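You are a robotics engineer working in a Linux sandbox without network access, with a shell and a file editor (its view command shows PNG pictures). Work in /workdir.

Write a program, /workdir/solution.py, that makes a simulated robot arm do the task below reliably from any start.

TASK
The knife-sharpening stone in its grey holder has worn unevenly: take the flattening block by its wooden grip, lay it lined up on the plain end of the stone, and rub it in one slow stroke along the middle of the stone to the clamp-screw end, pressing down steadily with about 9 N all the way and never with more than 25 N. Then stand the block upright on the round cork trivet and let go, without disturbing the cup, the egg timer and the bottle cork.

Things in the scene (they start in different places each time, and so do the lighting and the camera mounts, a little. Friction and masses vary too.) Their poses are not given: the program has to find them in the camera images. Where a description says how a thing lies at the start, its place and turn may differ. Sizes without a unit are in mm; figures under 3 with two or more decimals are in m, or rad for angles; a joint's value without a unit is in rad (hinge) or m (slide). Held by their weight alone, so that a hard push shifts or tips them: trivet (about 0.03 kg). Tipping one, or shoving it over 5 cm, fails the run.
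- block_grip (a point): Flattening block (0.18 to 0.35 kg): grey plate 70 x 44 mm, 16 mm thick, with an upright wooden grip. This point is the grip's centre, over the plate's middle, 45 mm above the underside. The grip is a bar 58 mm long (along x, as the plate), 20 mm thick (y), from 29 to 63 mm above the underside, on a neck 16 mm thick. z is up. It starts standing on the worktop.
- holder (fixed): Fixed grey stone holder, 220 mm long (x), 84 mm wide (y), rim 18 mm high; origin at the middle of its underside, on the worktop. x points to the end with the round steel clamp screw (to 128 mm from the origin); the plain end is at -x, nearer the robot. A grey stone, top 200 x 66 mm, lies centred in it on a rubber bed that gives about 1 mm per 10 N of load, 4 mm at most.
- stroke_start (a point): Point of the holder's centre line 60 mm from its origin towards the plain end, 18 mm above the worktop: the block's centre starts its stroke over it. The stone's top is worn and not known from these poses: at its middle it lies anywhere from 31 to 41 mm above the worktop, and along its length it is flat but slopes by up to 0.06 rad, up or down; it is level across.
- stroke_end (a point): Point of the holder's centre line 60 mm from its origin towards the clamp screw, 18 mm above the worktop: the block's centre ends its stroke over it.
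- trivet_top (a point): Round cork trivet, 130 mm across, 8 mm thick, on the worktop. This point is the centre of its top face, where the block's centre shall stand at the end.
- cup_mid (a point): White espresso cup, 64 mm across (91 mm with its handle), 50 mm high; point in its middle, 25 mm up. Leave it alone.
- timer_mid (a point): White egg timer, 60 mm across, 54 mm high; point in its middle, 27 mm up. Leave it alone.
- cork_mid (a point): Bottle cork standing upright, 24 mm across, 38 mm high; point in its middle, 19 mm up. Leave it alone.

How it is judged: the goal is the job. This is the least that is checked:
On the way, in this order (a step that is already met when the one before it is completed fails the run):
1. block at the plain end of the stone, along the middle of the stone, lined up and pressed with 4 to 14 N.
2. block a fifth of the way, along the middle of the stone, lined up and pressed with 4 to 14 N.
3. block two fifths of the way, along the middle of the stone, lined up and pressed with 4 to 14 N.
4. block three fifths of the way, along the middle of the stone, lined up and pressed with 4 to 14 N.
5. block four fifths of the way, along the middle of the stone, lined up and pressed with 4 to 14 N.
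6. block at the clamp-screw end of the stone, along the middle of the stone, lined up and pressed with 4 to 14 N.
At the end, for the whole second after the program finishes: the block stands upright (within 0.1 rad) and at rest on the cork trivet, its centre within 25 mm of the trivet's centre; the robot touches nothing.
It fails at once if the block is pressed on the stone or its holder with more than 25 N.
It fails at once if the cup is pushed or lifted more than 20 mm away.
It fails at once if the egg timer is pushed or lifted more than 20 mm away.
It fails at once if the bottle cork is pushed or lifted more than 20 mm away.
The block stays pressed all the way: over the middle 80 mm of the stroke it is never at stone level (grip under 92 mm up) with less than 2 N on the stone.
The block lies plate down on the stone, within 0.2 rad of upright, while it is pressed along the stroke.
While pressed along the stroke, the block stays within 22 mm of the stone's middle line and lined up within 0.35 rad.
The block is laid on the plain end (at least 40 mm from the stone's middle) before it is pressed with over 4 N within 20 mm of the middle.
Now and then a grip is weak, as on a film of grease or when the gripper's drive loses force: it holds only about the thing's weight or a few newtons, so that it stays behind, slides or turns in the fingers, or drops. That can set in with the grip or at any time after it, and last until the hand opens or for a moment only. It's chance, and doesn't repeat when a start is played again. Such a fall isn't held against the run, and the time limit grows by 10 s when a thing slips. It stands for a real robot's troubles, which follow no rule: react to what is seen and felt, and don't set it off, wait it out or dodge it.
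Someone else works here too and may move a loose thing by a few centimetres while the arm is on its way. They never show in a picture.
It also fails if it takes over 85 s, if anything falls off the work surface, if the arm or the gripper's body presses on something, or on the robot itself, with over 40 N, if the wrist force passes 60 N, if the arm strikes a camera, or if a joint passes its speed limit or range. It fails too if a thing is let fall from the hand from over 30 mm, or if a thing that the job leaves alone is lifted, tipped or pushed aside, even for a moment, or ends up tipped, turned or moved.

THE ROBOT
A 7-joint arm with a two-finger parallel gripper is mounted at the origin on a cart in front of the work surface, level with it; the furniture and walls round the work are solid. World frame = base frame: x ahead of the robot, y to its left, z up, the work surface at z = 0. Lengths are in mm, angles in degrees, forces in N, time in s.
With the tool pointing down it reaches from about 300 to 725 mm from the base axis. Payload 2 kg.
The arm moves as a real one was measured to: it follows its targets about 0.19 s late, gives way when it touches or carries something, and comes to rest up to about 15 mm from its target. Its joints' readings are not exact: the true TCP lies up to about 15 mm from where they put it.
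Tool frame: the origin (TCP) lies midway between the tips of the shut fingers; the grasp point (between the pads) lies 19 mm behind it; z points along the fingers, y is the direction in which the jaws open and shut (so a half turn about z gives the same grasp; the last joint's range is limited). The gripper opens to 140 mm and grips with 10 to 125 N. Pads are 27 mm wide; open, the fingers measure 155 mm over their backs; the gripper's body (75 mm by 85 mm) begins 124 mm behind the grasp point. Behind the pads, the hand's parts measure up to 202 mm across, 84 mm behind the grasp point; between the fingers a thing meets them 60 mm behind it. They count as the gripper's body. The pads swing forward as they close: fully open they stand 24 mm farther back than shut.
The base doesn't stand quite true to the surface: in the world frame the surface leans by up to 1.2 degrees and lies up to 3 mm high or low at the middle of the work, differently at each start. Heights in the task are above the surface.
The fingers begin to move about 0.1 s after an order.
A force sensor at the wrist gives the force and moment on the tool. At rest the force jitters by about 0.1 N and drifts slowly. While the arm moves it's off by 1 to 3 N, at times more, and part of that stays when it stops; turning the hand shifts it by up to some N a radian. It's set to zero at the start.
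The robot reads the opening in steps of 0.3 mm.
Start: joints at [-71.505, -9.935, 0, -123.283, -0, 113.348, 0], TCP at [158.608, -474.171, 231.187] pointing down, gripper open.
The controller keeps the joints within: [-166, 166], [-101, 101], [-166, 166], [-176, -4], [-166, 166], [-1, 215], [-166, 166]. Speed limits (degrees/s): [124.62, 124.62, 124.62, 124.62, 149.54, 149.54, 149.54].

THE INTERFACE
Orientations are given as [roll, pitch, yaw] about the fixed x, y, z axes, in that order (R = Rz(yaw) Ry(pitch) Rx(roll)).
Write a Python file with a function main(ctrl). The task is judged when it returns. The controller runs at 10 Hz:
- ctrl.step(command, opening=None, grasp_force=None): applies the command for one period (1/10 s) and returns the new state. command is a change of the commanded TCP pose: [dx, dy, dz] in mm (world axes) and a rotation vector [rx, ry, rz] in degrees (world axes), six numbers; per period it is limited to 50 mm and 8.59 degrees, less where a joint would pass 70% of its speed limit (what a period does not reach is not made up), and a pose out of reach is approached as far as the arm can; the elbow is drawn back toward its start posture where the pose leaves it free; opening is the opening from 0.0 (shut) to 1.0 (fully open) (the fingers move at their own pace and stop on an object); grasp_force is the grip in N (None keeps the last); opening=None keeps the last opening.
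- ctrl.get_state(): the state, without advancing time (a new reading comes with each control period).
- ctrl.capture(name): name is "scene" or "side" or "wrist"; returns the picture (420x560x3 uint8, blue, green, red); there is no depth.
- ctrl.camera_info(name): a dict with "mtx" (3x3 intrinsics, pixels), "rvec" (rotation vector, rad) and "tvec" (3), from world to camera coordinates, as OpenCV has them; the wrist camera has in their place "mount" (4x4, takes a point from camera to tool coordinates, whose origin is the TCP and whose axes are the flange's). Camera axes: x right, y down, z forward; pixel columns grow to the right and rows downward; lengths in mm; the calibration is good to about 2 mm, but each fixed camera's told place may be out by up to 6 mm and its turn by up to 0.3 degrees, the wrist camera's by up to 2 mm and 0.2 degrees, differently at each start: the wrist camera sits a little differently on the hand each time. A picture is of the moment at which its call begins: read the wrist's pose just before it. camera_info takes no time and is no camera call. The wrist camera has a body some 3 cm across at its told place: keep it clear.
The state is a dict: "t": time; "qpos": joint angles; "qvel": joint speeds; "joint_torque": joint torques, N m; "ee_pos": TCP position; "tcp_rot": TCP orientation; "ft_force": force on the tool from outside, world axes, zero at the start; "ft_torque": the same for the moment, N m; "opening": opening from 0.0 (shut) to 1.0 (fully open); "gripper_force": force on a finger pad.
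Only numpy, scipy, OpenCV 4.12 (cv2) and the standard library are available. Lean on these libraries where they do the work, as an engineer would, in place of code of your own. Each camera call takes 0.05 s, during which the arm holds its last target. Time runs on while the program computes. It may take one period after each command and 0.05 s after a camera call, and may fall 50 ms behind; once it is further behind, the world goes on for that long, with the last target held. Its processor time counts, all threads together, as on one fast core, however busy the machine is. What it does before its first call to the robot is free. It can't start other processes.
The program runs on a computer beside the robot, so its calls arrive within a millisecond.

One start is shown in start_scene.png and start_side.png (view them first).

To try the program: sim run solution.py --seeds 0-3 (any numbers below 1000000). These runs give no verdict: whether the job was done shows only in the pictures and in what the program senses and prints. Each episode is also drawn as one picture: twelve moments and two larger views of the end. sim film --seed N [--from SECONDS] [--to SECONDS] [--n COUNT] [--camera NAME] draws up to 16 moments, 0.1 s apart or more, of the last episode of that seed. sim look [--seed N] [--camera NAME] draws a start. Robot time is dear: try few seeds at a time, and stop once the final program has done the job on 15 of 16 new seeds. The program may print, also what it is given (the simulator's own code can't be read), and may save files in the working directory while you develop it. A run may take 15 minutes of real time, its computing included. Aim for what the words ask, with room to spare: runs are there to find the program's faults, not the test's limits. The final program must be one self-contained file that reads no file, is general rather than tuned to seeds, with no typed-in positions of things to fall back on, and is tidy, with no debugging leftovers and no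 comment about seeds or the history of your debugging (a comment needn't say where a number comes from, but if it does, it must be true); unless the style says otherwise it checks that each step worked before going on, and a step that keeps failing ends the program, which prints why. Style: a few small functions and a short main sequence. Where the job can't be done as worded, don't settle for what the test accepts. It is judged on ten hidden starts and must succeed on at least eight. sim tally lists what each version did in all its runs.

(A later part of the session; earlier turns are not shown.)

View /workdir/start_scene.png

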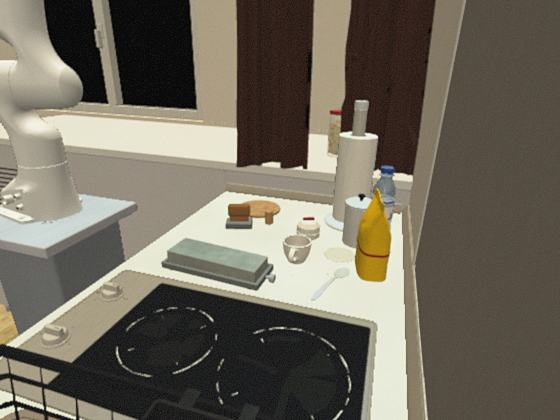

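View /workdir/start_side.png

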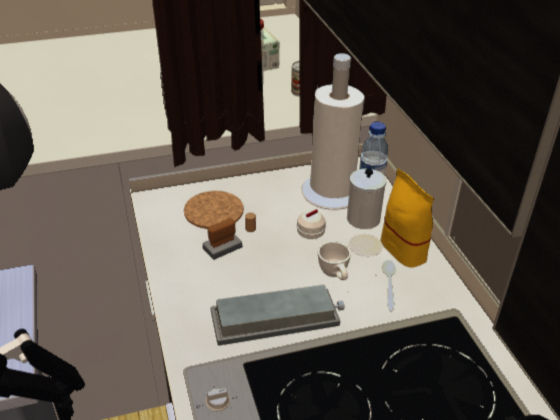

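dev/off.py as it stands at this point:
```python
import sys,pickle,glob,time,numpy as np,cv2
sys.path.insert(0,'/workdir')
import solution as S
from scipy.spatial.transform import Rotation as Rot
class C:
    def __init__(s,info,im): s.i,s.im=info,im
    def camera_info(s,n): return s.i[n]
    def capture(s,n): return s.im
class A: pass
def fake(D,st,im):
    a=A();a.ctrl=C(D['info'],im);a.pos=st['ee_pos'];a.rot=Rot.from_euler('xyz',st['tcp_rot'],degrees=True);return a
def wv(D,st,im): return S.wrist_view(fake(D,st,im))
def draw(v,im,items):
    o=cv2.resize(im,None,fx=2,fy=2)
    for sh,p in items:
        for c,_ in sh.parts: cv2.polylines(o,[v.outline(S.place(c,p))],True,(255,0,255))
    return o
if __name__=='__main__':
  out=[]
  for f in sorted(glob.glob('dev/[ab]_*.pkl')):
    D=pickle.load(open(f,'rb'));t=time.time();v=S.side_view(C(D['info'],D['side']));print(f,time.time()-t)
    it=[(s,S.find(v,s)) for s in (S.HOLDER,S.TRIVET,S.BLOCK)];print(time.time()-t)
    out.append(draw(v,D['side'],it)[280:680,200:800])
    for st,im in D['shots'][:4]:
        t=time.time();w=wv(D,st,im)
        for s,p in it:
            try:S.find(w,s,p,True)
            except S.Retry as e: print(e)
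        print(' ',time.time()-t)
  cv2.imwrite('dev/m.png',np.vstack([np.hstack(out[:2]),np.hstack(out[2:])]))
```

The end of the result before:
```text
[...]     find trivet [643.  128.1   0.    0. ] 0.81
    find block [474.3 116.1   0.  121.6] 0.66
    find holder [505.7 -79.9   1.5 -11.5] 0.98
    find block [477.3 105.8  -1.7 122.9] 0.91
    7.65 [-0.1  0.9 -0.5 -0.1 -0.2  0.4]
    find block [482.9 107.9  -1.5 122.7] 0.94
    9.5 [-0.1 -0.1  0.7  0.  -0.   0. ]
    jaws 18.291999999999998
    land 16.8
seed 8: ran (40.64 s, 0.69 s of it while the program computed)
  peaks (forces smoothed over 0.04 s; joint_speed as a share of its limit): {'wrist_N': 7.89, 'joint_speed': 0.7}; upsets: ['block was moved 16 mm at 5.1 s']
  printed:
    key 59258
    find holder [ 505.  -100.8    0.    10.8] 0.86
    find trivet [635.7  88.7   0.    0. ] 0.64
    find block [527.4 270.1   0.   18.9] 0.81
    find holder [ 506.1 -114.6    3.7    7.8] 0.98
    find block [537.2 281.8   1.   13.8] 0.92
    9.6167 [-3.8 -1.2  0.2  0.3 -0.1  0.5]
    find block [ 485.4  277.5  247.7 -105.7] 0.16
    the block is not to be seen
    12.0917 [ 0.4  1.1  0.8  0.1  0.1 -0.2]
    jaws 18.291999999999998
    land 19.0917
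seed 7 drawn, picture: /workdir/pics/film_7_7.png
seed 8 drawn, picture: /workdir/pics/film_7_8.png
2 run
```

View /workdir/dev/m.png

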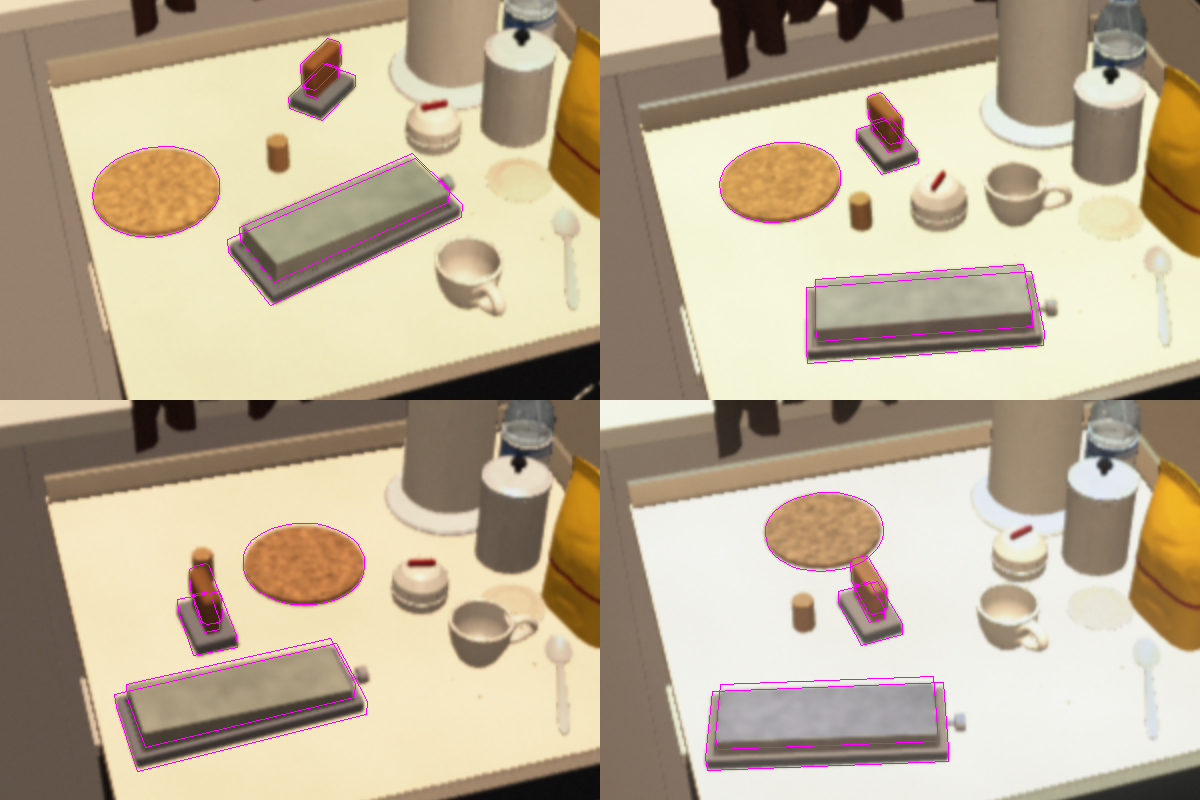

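```bash
cd /workdir; cat > dev/v.py <<'E'
from off import *
k=sys.argv[1];D=pickle.load(open(f'dev/r_{k}.pkl','rb'))
sh=D['shots'];idx=np.unique(np.linspace(0,len(sh)-1,16).astype(int)) if len(sys.argv)<3 else [int(np.argmin([abs(s[1]['t']-float(t)) for s in sh])) for t in sys.argv[2:]]
I=[]
for i in idx:
    n,st,im=sh[i];im=im.copy();cv2.putText(im,f"{st['t']:.1f}",(5,20),0,.7,(0,0,255),2);I.append(im)
while len(I)%4:I.append(I[0]*0)
cv2.imwrite(f'dev/m.png',np.vstack([np.hstack(I[i:i+4]) for i in range(0,len(I),4)]))
E
cat > dev/l.py <<'E'
from off import *
np.set_printoptions(precision=1,suppress=True,linewidth=200,sign=' ')
D=pickle.load(open(f'dev/r_{sys.argv[1]}.pkl','rb'));a,b,n=map(float,sys.argv[2:5]);c=np.zeros(6)
for i,(cmd,s) in enumerate(D['log']):
    c+=cmd
    if a<=s['t']<=b and i%n==0:
        r=s['tcp_rot'].copy();r[0]=r[0]%360-180
        print(f"{s['t']:.1f}",s['ee_pos'],'lag',c[:3]+[158.58,-474.06,229.9]-s['ee_pos'],r,'F',s['ft_force'],'M',(s['ft_torque']*100).round().astype(int),round(s['opening']*140,1),round(s['gripper_force']))
E
python3 dev/v.py 59258; python3 dev/l.py 57762 9 35 3; python3 dev/l.py 59258 18.5 36 4
```

View /workdir/dev/m.png

```text
9.0 [ 481.6  107.4   30.3] lag [ 4.7 -0.5 -9.3] [  0.1  -0.1 122.7] F [ 0.   0.5 -0.3] M [-10 -19   0] 51.9 0
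9.3 [ 482.5  107.9   19.6] lag [ 4.3 -0.8 -1. ] [  0.1  -0.1 122.7] F [-0.8 -0.5 -0.2] M [-10 -19   0] 51.9 0
9.7 [ 483.3  108.1   18.9] lag [ 3.6 -1.   0.2] [   0.     0.   122.7] F [-0.9 -0.3  0.3] M [-10 -17   0] 51.9 0
9.9 [ 486.5  108.2   21.6] lag [-1.1 -1.4 -2.9] [ -0.4   0.3 122.7] F [-0.6 -0.7  3.5] M [ -6 -15   1] 18.3 79
10.3 [ 486.5  108.2   21.6] lag [-3.8 -1.6 -3.3] [ -0.4   0.3 122.7] F [-0.7 -0.4  4.1] M [  5 -11  -2] 18.3 79
10.6 [ 486.6  108.2   21.7] lag [-6.6 -1.8 10.5] [ -0.4   0.3 122.7] F [ 0.1 -0.2  0.4] M [  9 -34  -1] 18.3 79
10.9 [ 480.2  106.2   27.7] lag [-1.7  0.3 32.8] [   0.6    0.1  122.7] F [-0.9 -0.  -3.5] M [ -9 -17   0] 18.3 78
11.2 [ 481.7  105.4   58.1] lag [-1.1  2.8 28.9] [   0.4    0.4  122.7] F [-1.8  0.  -1.5] M [ -7 -22   0] 18.3 78
11.5 [ 483.2  105.1   82.4] lag [-2.3  5.  17. ] [   0.1    0.7  122.7] F [-0.1 -0.2 -2.5] M [ -8 -20   0] 18.3 78
11.8 [ 481.9  105.7   89. ] lag [-1.9  1.9 13.5] [   0.     0.3  122.2] F [-0.3 -0.1 -3.3] M [ -7 -20   1] 18.3 78
12.2 [ 481.4  100.2   91. ] lag [-3.3 -4.1 14.7] [  0.1  -0.1 117.1] F [-0.8  0.2 -2.8] M [-10 -20   1] 18.3 78
12.4 [ 482.2   88.2   96. ] lag [ -9.1 -12.2  11.7] [  0.1  -0.1 105.7] F [-1.1 -0.6 -1.4] M [ -9 -20   1] 18.3 78
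12.8 [ 477.4   64.8   97.3] lag [-12.3 -15.3   9.4] [ 0.3 -0.1 89.2] F [ 0.1 -0.2 -2.4] M [-13 -20  -1] 18.3 78
13.1 [ 466.9   37.6   96.6] lag [ -8.6 -15.3   9.4] [  0.6   0.   69.6] F [-1.1 -0.4 -3.5] M [-15 -16   0] 18.3 78
13.3 [ 458.2   11.2   97.2] lag [ -3.3 -15.7   8.6] [  0.7   0.3  48.7] F [ 1.2 -1.7 -2. ] M [-15 -12   0] 18.3 78
13.7 [453.7 -14.5  97.7] lag [ -0.8 -15.    7.6] [  0.4   0.2  28.5] F [-1.7 -1.6 -3.9] M [-16  -9   1] 18.3 78
13.9 [451.3 -37.5  97.2] lag [ -0.1 -12.5   7.9] [ 0.3 -0.  10.9] F [-1.5  0.2 -3.8] M [-16  -5   0] 18.3 78
14.2 [449.3 -54.7  97.1] lag [ 0.1 -8.8  8.2] [ 0.3 -0.1 -2.4] F [-1.1 -0.8 -2.5] M [-14  -4   0] 18.3 78
14.6 [448.  -64.3  97.3] lag [ 0.2 -4.6  8.3] [ 0.3 -0.1 -9.9] F [-0.1  0.8 -3.4] M [-14  -2  -1] 18.3 78
14.8 [447.7 -66.4  97.4] lag [-0.1 -3.8  8.3] [  0.3  -0.1 -11.9] F [-0.1  0.1 -2.6] M [-10  -2  -1] 18.3 78
15.2 [447.6 -66.8  97.4] lag [-0.6 -4.6  8.4] [  0.2  -0.1 -11.9] F [ 0.   0.3 -2.9] M [-8 -3  0] 18.3 78
15.5 [446.4 -67.7  96.6] lag [ 0.1 -4.2  1.6] [  0.   -0.  -11.8] F [-0.3  0.4 -2.5] M [-9 -4  0] 18.3 78
15.8 [443.5 -67.8  89.7] lag [ 4.1 -4.2 -6.2] [ -0.   -0.2 -11.7] F [ 0.3  0.  -2.6] M [-6 -1 -1] 18.3 78
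16.1 [443.3 -67.7  77.3] lag [ 7.1 -4.4 -0.5] [ -0.1  -0.2 -11.7] F [-1.   0.1 -2.3] M [-6 -4  0] 18.3 78
16.4 [444.  -67.7  71.3] lag [ 8.9 -4.6  4.1] [ -0.1  -0.  -11.6] F [-0.3 -0.1 -2.5] M [-8 -5  0] 18.3 78
16.7 [444.5 -67.8  70.7] lag [10.4 -4.6  5.9] [ -0.1  -0.1 -11.6] F [-0.1  0.3 -2.8] M [-7 -2  0] 18.3 78
17.0 [446.8 -68.2  71.9] lag [ 9.3 -4.3  2.8] [ -0.1  -0.2 -11.6] F [-0.3 -0.3 -2.5] M [-9 -3  0] 18.3 78
17.3 [446.5 -68.2  68.9] lag [ 9.6 -4.   2.2] [ -0.1   0.  -11.7] F [ 0.2  0.1 -1.9] M [-7 -4  0] 18.3 78
17.6 [446.9 -68.4  65.2] lag [ 9.5 -3.6  2.3] [ -0.1   0.1 -11.7] F [-0.3  0.1 -2.5] M [-6 -5  0] 18.3 78
17.9 [447.9 -68.5  62. ] lag [ 8.2 -3.1  1.9] [ -0.1   0.1 -11.6] F [-0.1  0.6 -2.8] M [-6 -5  0] 18.3 78
18.2 [448.7 -68.6  59. ] lag [ 6.4 -2.5  1.3] [ -0.1   0.  -11.6] F [-0.2 -0.  -2.3] M [-7 -3  0] 18.3 78
18.5 [449.2 -68.7  56. ] lag [ 4.4 -1.8  0.7] [ -0.1   0.  -11.6] F [-0.2  0.1 -2.2] M [-6 -3  0] 18.3 78
18.8 [448.8 -68.7  52.7] lag [ 3.  -1.2  0.4] [ -0.1   0.  -11.6] F [ 0.4  0.4 -2.3] M [-6 -6  0] 18.3 78
19.1 [447.  -68.6  49. ] lag [ 3.8 -0.8  0.5] [ -0.1   0.  -11.5] F [ 0.6 -0.2 -2.1] M [-1 -6  0] 18.3 78
19.4 [447.5 -68.7  48.5] lag [ 3.1 -0.2 -2.6] [ -0.1  -0.2 -11.4] F [-1.2  0.1  0.8] M [  4  24   2] 18.3 79
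19.8 [447.5 -68.7  48.2] lag [ 2.6  0.4 -4.5] [ -0.1  -0.2 -11.4] F [-1.6  0.4  2.4] M [ 10  36   4] 18.3 79
20.1 [447.4 -68.7  48. ] lag [ 2.2  0.9 -6. ] [ -0.1  -0.2 -11.4] F [-1.6  0.5  3.2] M [ 12  36   2] 18.3 79
20.4 [447.4 -68.7  47.9] lag [ 1.9  1.5 -7.3] [ -0.1  -0.2 -11.4] F [-1.5  0.6  3.5] M [ 12  32   3] 18.3 79
20.6 [447.3 -68.7  47.8] lag [ 1.5  2.1 -8.4] [ -0.1  -0.2 -11.4] F [-1.7  0.6  4.4] M [ 14  31   3] 18.3 79
20.9 [447.3 -68.6  47.7] lag [ 1.3  2.6 -9.1] [ -0.1  -0.2 -11.4] F [-1.6  0.4  4.9] M [ 12  28   2] 18.3 79
21.2 [447.2 -68.6  47.7] lag [ 1.   3.  -9.6] [ -0.1  -0.2 -11.5] F [-1.7  0.2  5.5] M [  3  26   2] 18.3 79
21.6 [447.2 -68.5  47.6] lag [ 0.8  3.4 -9.9] [ -0.   -0.2 -11.6] F [-1.7  0.1  5.7] M [-3 24  3] 18.3 79
21.9 [447.2 -68.5  47.5] lag [  4.1   3.2 -10. ] [ -0.   -0.2 -11.6] F [-1.6 -0.1  6.3] M [-6 21  3] 18.3 79
22.1 [447.6 -68.6  47.4] lag [ 8.7  2.6 -9.8] [ -0.   -0.2 -11.5] F [-3.7  0.2  7.6] M [  6  89   3] 18.3 79
22.4 [453.3 -69.   47.8] lag [ 9.3  2.  -9.7] [  0.   -0.3 -11.5] F [-2.8  0.3  7.3] M [ 11  77   3] 18.3 79
22.8 [461.3 -70.2  48.3] lag [ 5.   2.1 -9.6] [  0.   -0.6 -11.5] F [-3.   0.6  7.2] M [ 13  76   3] 18.3 79
23.1 [464.6 -71.   48.7] lag [ 3.   2.2 -9.5] [  0.   -0.3 -11.5] F [-3.8  0.6  7.5] M [ 19  76   4] 18.3 79
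23.4 [466.1 -71.6  49. ] lag [ 3.7  2.  -9.2] [ -0.    0.  -11.5] F [-3.3  0.4  7.2] M [ 20  75   4] 18.3 79
23.7 [469.3 -72.6  49.2] lag [ 4.   2.2 -9.2] [ -0.    0.1 -11.5] F [-3.3  0.7  7.1] M [ 18  73   4] 18.3 79
24.0 [472.3 -73.4  49.4] lag [ 4.6  2.4 -9.2] [ -0.    0.  -11.5] F [-3.3  0.9  6.6] M [ 14  74   4] 18.3 79
24.3 [476.  -74.2  49.7] lag [ 4.8  2.6 -9.2] [ -0.   -0.  -11.5] F [-3.   0.7  8. ] M [ 16  73   3] 18.3 79
24.6 [479.7 -74.8  49.9] lag [ 4.8  2.7 -9. ] [ -0.    0.  -11.5] F [-3.6  0.3  6.8] M [ 13  71   4] 18.3 79
24.9 [483.3 -75.4  50.1] lag [ 4.8  2.7 -8.9] [ -0.    0.  -11.5] F [-3.1  0.1  7. ] M [ 15  69   3] 18.3 79
25.2 [486.9 -76.   50.3] lag [ 4.7  2.6 -8.8] [ -0.    0.  -11.5] F [-3.   0.5  7. ] M [ 13  67   4] 18.3 79
25.5 [490.4 -76.7  50.5] lag [ 4.8  2.5 -8.7] [ -0.    0.  -11.5] F [-2.8  0.5  7.2] M [ 16  66   4] 18.3 79
25.8 [493.9 -77.5  50.7] lag [ 4.8  2.6 -8.5] [ -0.    0.  -11.5] F [-3.2  0.9  6.9] M [ 15  64   4] 18.3 79
26.1 [497.4 -78.3  50.9] lag [ 4.8  2.6 -8.7] [ -0.    0.  -11.5] F [-2.9 -0.1  6.7] M [ 15  64   4] 18.3 79
26.4 [501. -79.  51.] lag [ 4.8  2.6 -8.8] [ -0.   -0.  -11.5] F [-3.3  0.8  6.8] M [ 14  63   4] 18.3 79
26.7 [504.5 -79.7  51.1] lag [ 4.8  2.7 -8.7] [ -0.   -0.  -11.5] F [-2.8  0.2  6.5] M [ 15  61   3] 18.3 79
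27.0 [508.  -80.4  51.3] lag [ 4.8  2.8 -8.8] [ -0.    0.  -11.5] F [-2.8  0.2  6. ] M [ 13  62   3] 18.3 79
27.3 [511.5 -81.2  51.4] lag [ 4.9  2.9 -9. ] [ -0.    0.  -11.5] F [-2.5  0.1  6.2] M [ 15  62   3] 18.3 79
27.6 [515.1 -81.8  51.5] lag [ 4.8  2.9 -9.1] [ -0.   -0.  -11.5] F [-3.1  0.3  6.4] M [ 13  61   3] 18.3 79
27.9 [518.6 -82.6  51.6] lag [ 4.6  2.9 -9.1] [ -0.    0.  -11.5] F [-2.7 -0.3  6.1] M [ 12  60   3] 18.3 79
28.2 [521.9 -83.2  51.7] lag [ 4.9  2.9 -9.2] [ -0.    0.  -11.5] F [-2.9  1.3  6.6] M [ 14  60   3] 18.3 79
28.6 [525.5 -84.   51.8] lag [ 5.   2.9 -9.2] [ -0.   -0.  -11.5] F [-3.5  0.7  6.6] M [ 13  59   4] 18.3 79
28.9 [529.2 -84.7  51.9] lag [ 4.9  3.  -9.2] [ -0.    0.  -11.5] F [-3.1  1.1  6.1] M [ 13  59   3] 18.3 79
29.1 [532.7 -85.5  51.9] lag [ 4.9  3.1 -9.3] [ -0.    0.  -11.5] F [-2.7  0.6  6. ] M [ 12  58   4] 18.3 79
29.4 [536.2 -86.2  51.9] lag [ 4.9  3.1 -9.3] [ -0.    0.  -11.5] F [-2.6  1.   6.7] M [ 10  57   3] 18.3 79
29.8 [539.7 -86.9  52. ] lag [ 4.9  3.1 -9.4] [ -0.    0.  -11.5] F [-2.9  0.5  6.1] M [ 12  57   4] 18.3 79
30.1 [543.3 -87.6  52. ] lag [ 4.9  3.2 -9.4] [ -0.    0.  -11.5] F [-2.6  1.1  6.7] M [ 12  57   3] 18.3 79
30.4 [546.8 -88.3  52.1] lag [ 4.9  3.2 -9.3] [ -0.    0.  -11.5] F [-3.2  0.2  6.1] M [ 11  55   4] 18.3 79
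30.6 [550.3 -89.   52.1] lag [ 5.   3.2 -9.4] [ -0.    0.  -11.5] F [-2.6  1.   6.3] M [ 11  56   3] 18.3 79
30.9 [553.9 -89.8  52.1] lag [ 4.9  3.2 -9.4] [ -0.    0.  -11.5] F [-2.8  0.3  5.8] M [ 12  54   4] 18.3 79
31.2 [557.4 -90.5  52.1] lag [ 5.   3.3 -9.5] [ -0.    0.  -11.5] F [-2.8  0.3  6.4] M [ 11  54   2] 18.3 79
31.6 [560.9 -91.1  52.2] lag [ 5.   3.2 -9.6] [ -0.    0.  -11.5] F [-2.7  0.7  6.1] M [ 11  55   4] 18.3 79
31.9 [564.3 -91.8  52.3] lag [ 2.7  3.8 -9.6] [ -0.    0.  -11.5] F [-2.9  0.6  6.4] M [ 11  58   4] 18.3 79
32.2 [564.4 -91.9  52.3] lag [ 2.7  3.8 -9.5] [ -0.    0.1 -11.5] F [-3.   0.3  6.8] M [ 10  60   3] 18.3 79
32.5 [564.4 -91.9  52.3] lag [ 2.7  3.8 -9.4] [ -0.    0.  -11.5] F [-3.2  0.7  6.8] M [ 12  61   3] 18.3 79
32.8 [564.4 -91.9  52.3] lag [ 2.8  3.8 -7.9] [ -0.    0.1 -11.5] F [-3.1  0.4  6.8] M [ 10  61   3] 18.3 79
33.1 [564.6 -92.   53.5] lag [ 2.6  4.   3.5] [ -0.    0.2 -11.5] F [-2.3  0.3  4. ] M [  2  42   1] 18.3 79
33.4 [565.8 -92.1  57.7] lag [  0.9   4.2  18.8] [ -0.    0.4 -11.5] F [ 0.4  0.1 -3.1] M [-10  -7  -1] 18.3 78
33.7 [567.8 -92.2  69.7] lag [-2.5  4.5 25.4] [ -0.    0.5 -11.5] F [-0.4  0.2 -2.7] M [-10  -8  -1] 18.3 78
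34.0 [567.8 -92.1  87.3] lag [-4.7  5.8 14.2] [  0.    0.  -11.5] F [-0.8  0.2 -2.8] M [-8 -3  0] 18.3 78
34.3 [568.1 -86.7  91.7] lag [-1.6 16.6 12.7] [ 0.1 -0.1 -9.2] F [-1.2 -0.3 -3.5] M [-17  -2  -2] 18.3 78
34.6 [571.4 -62.7  92.7] lag [  6.4  24.8  14.5] [ 0.5 -0.1 -0.2] F [-1.   0.4 -2.1] M [-20  -2   0] 18.3 78
34.9 [581.2 -21.2 101. ] lag [ 15.   24.7   7.4] [ 0.8 -0.6 14.9] F [ 0.4  0.8 -4.1] M [-21   0   0] 18.3 78
18.8 [ 448.6 -123.3   72.8] lag [ 2.8  3.3  3.6] [ 0.1  0.2  7.8] F [ 1.2  0.2 -2.1] M [-12  -3  -1] 18.3 78
19.2 [ 448.  -123.1   71.7] lag [ 1.8  3.6  5.3] [ 0.1  0.2  7.8] F [ 0.8  0.5 -1.9] M [-12  -2  -1] 18.3 78
19.6 [ 446.7 -122.6   68.8] lag [ 1.9  3.3  3.4] [ 0.  -0.   7.8] F [ 0.8  0.9 -2.1] M [-12  -1  -2] 18.3 78
20.0 [ 445.3 -122.    65.8] lag [ 4.   2.4  1.5] [ 0.  -0.2  7.8] F [ 0.6  0.7 -2.1] M [-12  -2  -1] 18.3 78
20.4 [ 445.1 -121.9   64. ] lag [ 5.8  1.6 -1.4] [-0.  -0.3  7.8] F [ 0.5 -0.4 -1.8] M [-11  -1  -1] 18.3 78
20.8 [ 445.  -122.1   58.6] lag [ 7.4  1.1 -0.8] [-0.  -0.1  7.8] F [ 0.7  0.1 -2.3] M [-12  -2  -2] 18.3 78
21.2 [ 445.9 -122.5   54.8] lag [ 8.   1.  -1.8] [-0.  -0.1  7.8] F [ 0.3 -0.   0.3] M [-8 11  0] 18.3 78
21.6 [ 447.2 -122.9   54.4] lag [ 6.9  1.3 -5.5] [-0.1 -0.3  7.8] F [-0.5  0.5  2.3] M [-5 27  0] 18.3 79
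22.0 [ 447.2 -122.8   54.3] lag [ 6.4  1.5 -7.6] [-0.1 -0.3  7.8] F [-0.8  0.4  4.1] M [-3 29  0] 18.3 79
22.4 [ 447.2 -122.8   54.2] lag [ 5.9  1.6 -9. ] [-0.1 -0.3  7.8] F [-0.9  0.5  5.2] M [-1 35  1] 18.3 79
22.8 [ 447.2 -122.9   54.1] lag [ 5.4  1.8 -9.8] [-0.1 -0.2  7.8] F [-1.8  0.5  6.4] M [  4  55   2] 18.3 79
23.2 [ 447.7 -123.1   54. ] lag [  4.2   2.3 -10. ] [-0.1 -0.2  7.8] F [-1.9  0.9  6.9] M [  5  56   1] 18.3 79
23.6 [ 447.9 -123.2   54. ] lag [  4.1   3.  -10. ] [-0.1 -0.2  7.8] F [-2.1  0.8  7.1] M [  6  65   2] 18.3 79
24.0 [ 451.6 -123.6   54.1] lag [  3.8   4.8 -10.3] [-0.2 -0.3  7.9] F [-1.8 -0.2  6.6] M [-14  55   1] 18.3 79
24.4 [ 456.3 -123.3   54.3] lag [  2.4   6.7 -10.5] [-0.1 -0.3  8. ] F [-1.5  0.1  6.7] M [-28  51  -2] 18.3 79
24.8 [ 460.1 -122.1   54.6] lag [  2.5   7.7 -10.9] [-0.  -0.1  8.2] F [-2.1 -0.6  7.7] M [-37  50  -4] 18.3 79
25.2 [ 464.2 -120.6   54.8] lag [  3.    7.7 -10.9] [ 0.1 -0.   8.3] F [-1.4  0.   7.3] M [-33  51  -4] 18.3 79
25.7 [ 469.4 -119.2   55. ] lag [  3.   7. -11.] [ 0.1 -0.   8. ] F [-1.5 -0.3  7.8] M [-23  52  -2] 18.3 79
26.1 [ 473.6 -118.5   55.2] lag [  3.7   6.6 -10.8] [ 0.1 -0.   7.7] F [-2.2  0.1  7.4] M [-21  53  -1] 18.3 79
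26.5 [ 478.6 -118.1   55.4] lag [  3.8   6.4 -10.8] [ 0.1 -0.   7.7] F [-1.1  0.8  7.3] M [-20  53  -1] 18.3 79
26.9 [ 483.6 -117.6   55.5] lag [  3.6   6.5 -10.9] [ 0.1 -0.   7.7] F [-1.9  0.4  7.2] M [-21  53  -2] 18.3 79
27.3 [ 488.3 -117.    55.7] lag [  3.6   6.5 -11. ] [ 0.1 -0.   7.7] F [-1.5  0.4  6.7] M [-23  52  -2] 18.3 79
27.7 [ 493.1 -116.3   55.8] lag [  3.5   6.5 -11.1] [ 0.1 -0.   7.7] F [-1.5  0.2  7.4] M [-24  52  -1] 18.3 79
28.1 [ 498.  -115.3   56. ] lag [  3.3   6.  -11.1] [ 0.1 -0.1  7.7] F [-1.9 -0.5  7.2] M [-27  49  -2] 18.3 79
28.5 [ 502.7 -114.3   56.2] lag [  3.2   5.  -11.2] [ 0.1 -0.   7.7] F [-1.7 -0.3  6.6] M [-25  50  -2] 18.3 79
28.9 [ 507.4 -113.5   56.3] lag [  3.1   4.  -11.3] [ 0.1 -0.   7.7] F [-1.3 -0.3  7. ] M [-23  50  -1] 18.3 79
29.3 [ 512.1 -112.8   56.4] lag [  3.    3.1 -11.3] [ 0.2 -0.   7.7] F [-1.8  0.2  7. ] M [-22  49  -2] 18.3 79
29.7 [ 517.5 -112.2   56.4] lag [  2.3   2.2 -11.5] [ 0.2 -0.   7.7] F [-1.3  0.   7.2] M [-22  49  -2] 18.3 79
30.1 [ 521.5 -111.7   56.5] lag [  2.7   1.5 -11.4] [ 0.2 -0.   7.7] F [-1.4 -0.   7.6] M [-22  49  -2] 18.3 79
30.5 [ 526.2 -111.3   56.6] lag [  2.9   1.1 -11.4] [ 0.1  0.   7.8] F [-1.4  0.2  6.7] M [-19  48  -2] 18.3 79
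30.9 [ 531.1 -111.    56.7] lag [  2.9   1.1 -11.6] [ 0.   0.   7.8] F [-1.3  0.2  7.1] M [-18  46   0] 18.3 79
31.3 [ 535.9 -110.6   56.7] lag [  2.8   1.3 -11.6] [-0.  -0.   7.8] F [-1.5 -0.6  6.8] M [-20  46   0] 18.3 79
31.7 [ 540.6 -110.    56.7] lag [  2.7   1.4 -11.7] [-0.  -0.   7.8] F [-1.1  0.1  7.3] M [-23  45  -1] 18.3 79
32.1 [ 545.4 -109.2   56.7] lag [  2.7   1.4 -11.8] [ 0.  -0.   7.8] F [-1.6  0.   6.6] M [-23  45   0] 18.3 79
32.5 [ 550.1 -108.5   56.7] lag [  2.7   1.3 -11.8] [ 0.   0.   7.8] F [-1.8  0.1  6.5] M [-23  44   0] 18.3 79
32.9 [ 554.8 -107.8   56.6] lag [  2.8   1.1 -11.8] [ 0.   0.   7.8] F [-1.4 -0.8  6.8] M [-21  43  -1] 18.3 79
33.3 [ 559.6 -107.1   56.6] lag [  2.8   0.9 -11.8] [ 0.   0.   7.8] F [-1.8  0.2  6.8] M [-21  43  -1] 18.3 79
33.8 [ 564.8 -106.4   56.5] lag [  1.2   0.5 -11.8] [ 0.   0.   7.8] F [-1.4 -0.1  7.2] M [-20  42  -1] 18.3 79
34.2 [ 565.8 -106.3   56.4] lag [ -0.    0.3 -11.6] [ 0.   0.   7.8] F [-1.3 -0.3  7.1] M [-19  44  -2] 18.3 79
34.6 [ 565.8 -106.3   56.4] lag [ -0.3   0.2 -11.6] [ 0.   0.   7.8] F [-1.3 -0.2  7.2] M [-19  44  -1] 18.3 79
35.0 [ 565.8 -106.3   56.9] lag [-0.6  0.  -3.4] [ 0.   0.1  7.8] F [-1.3 -0.2  6.3] M [-21  41  -1] 18.3 79
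35.4 [ 566.4 -106.1   61.8] lag [-1.6 -0.4 15.6] [ 0.2  0.5  7.8] F [ 0.2  0.1 -0.6] M [-20   1  -1] 18.3 78
35.8 [ 567.5 -105.6   79. ] lag [-3.9 -1.6 20.3] [ 0.2  0.4  7.9] F [ 1.8  0.2 -1.8] M [-13  -6  -2] 18.3 78
```

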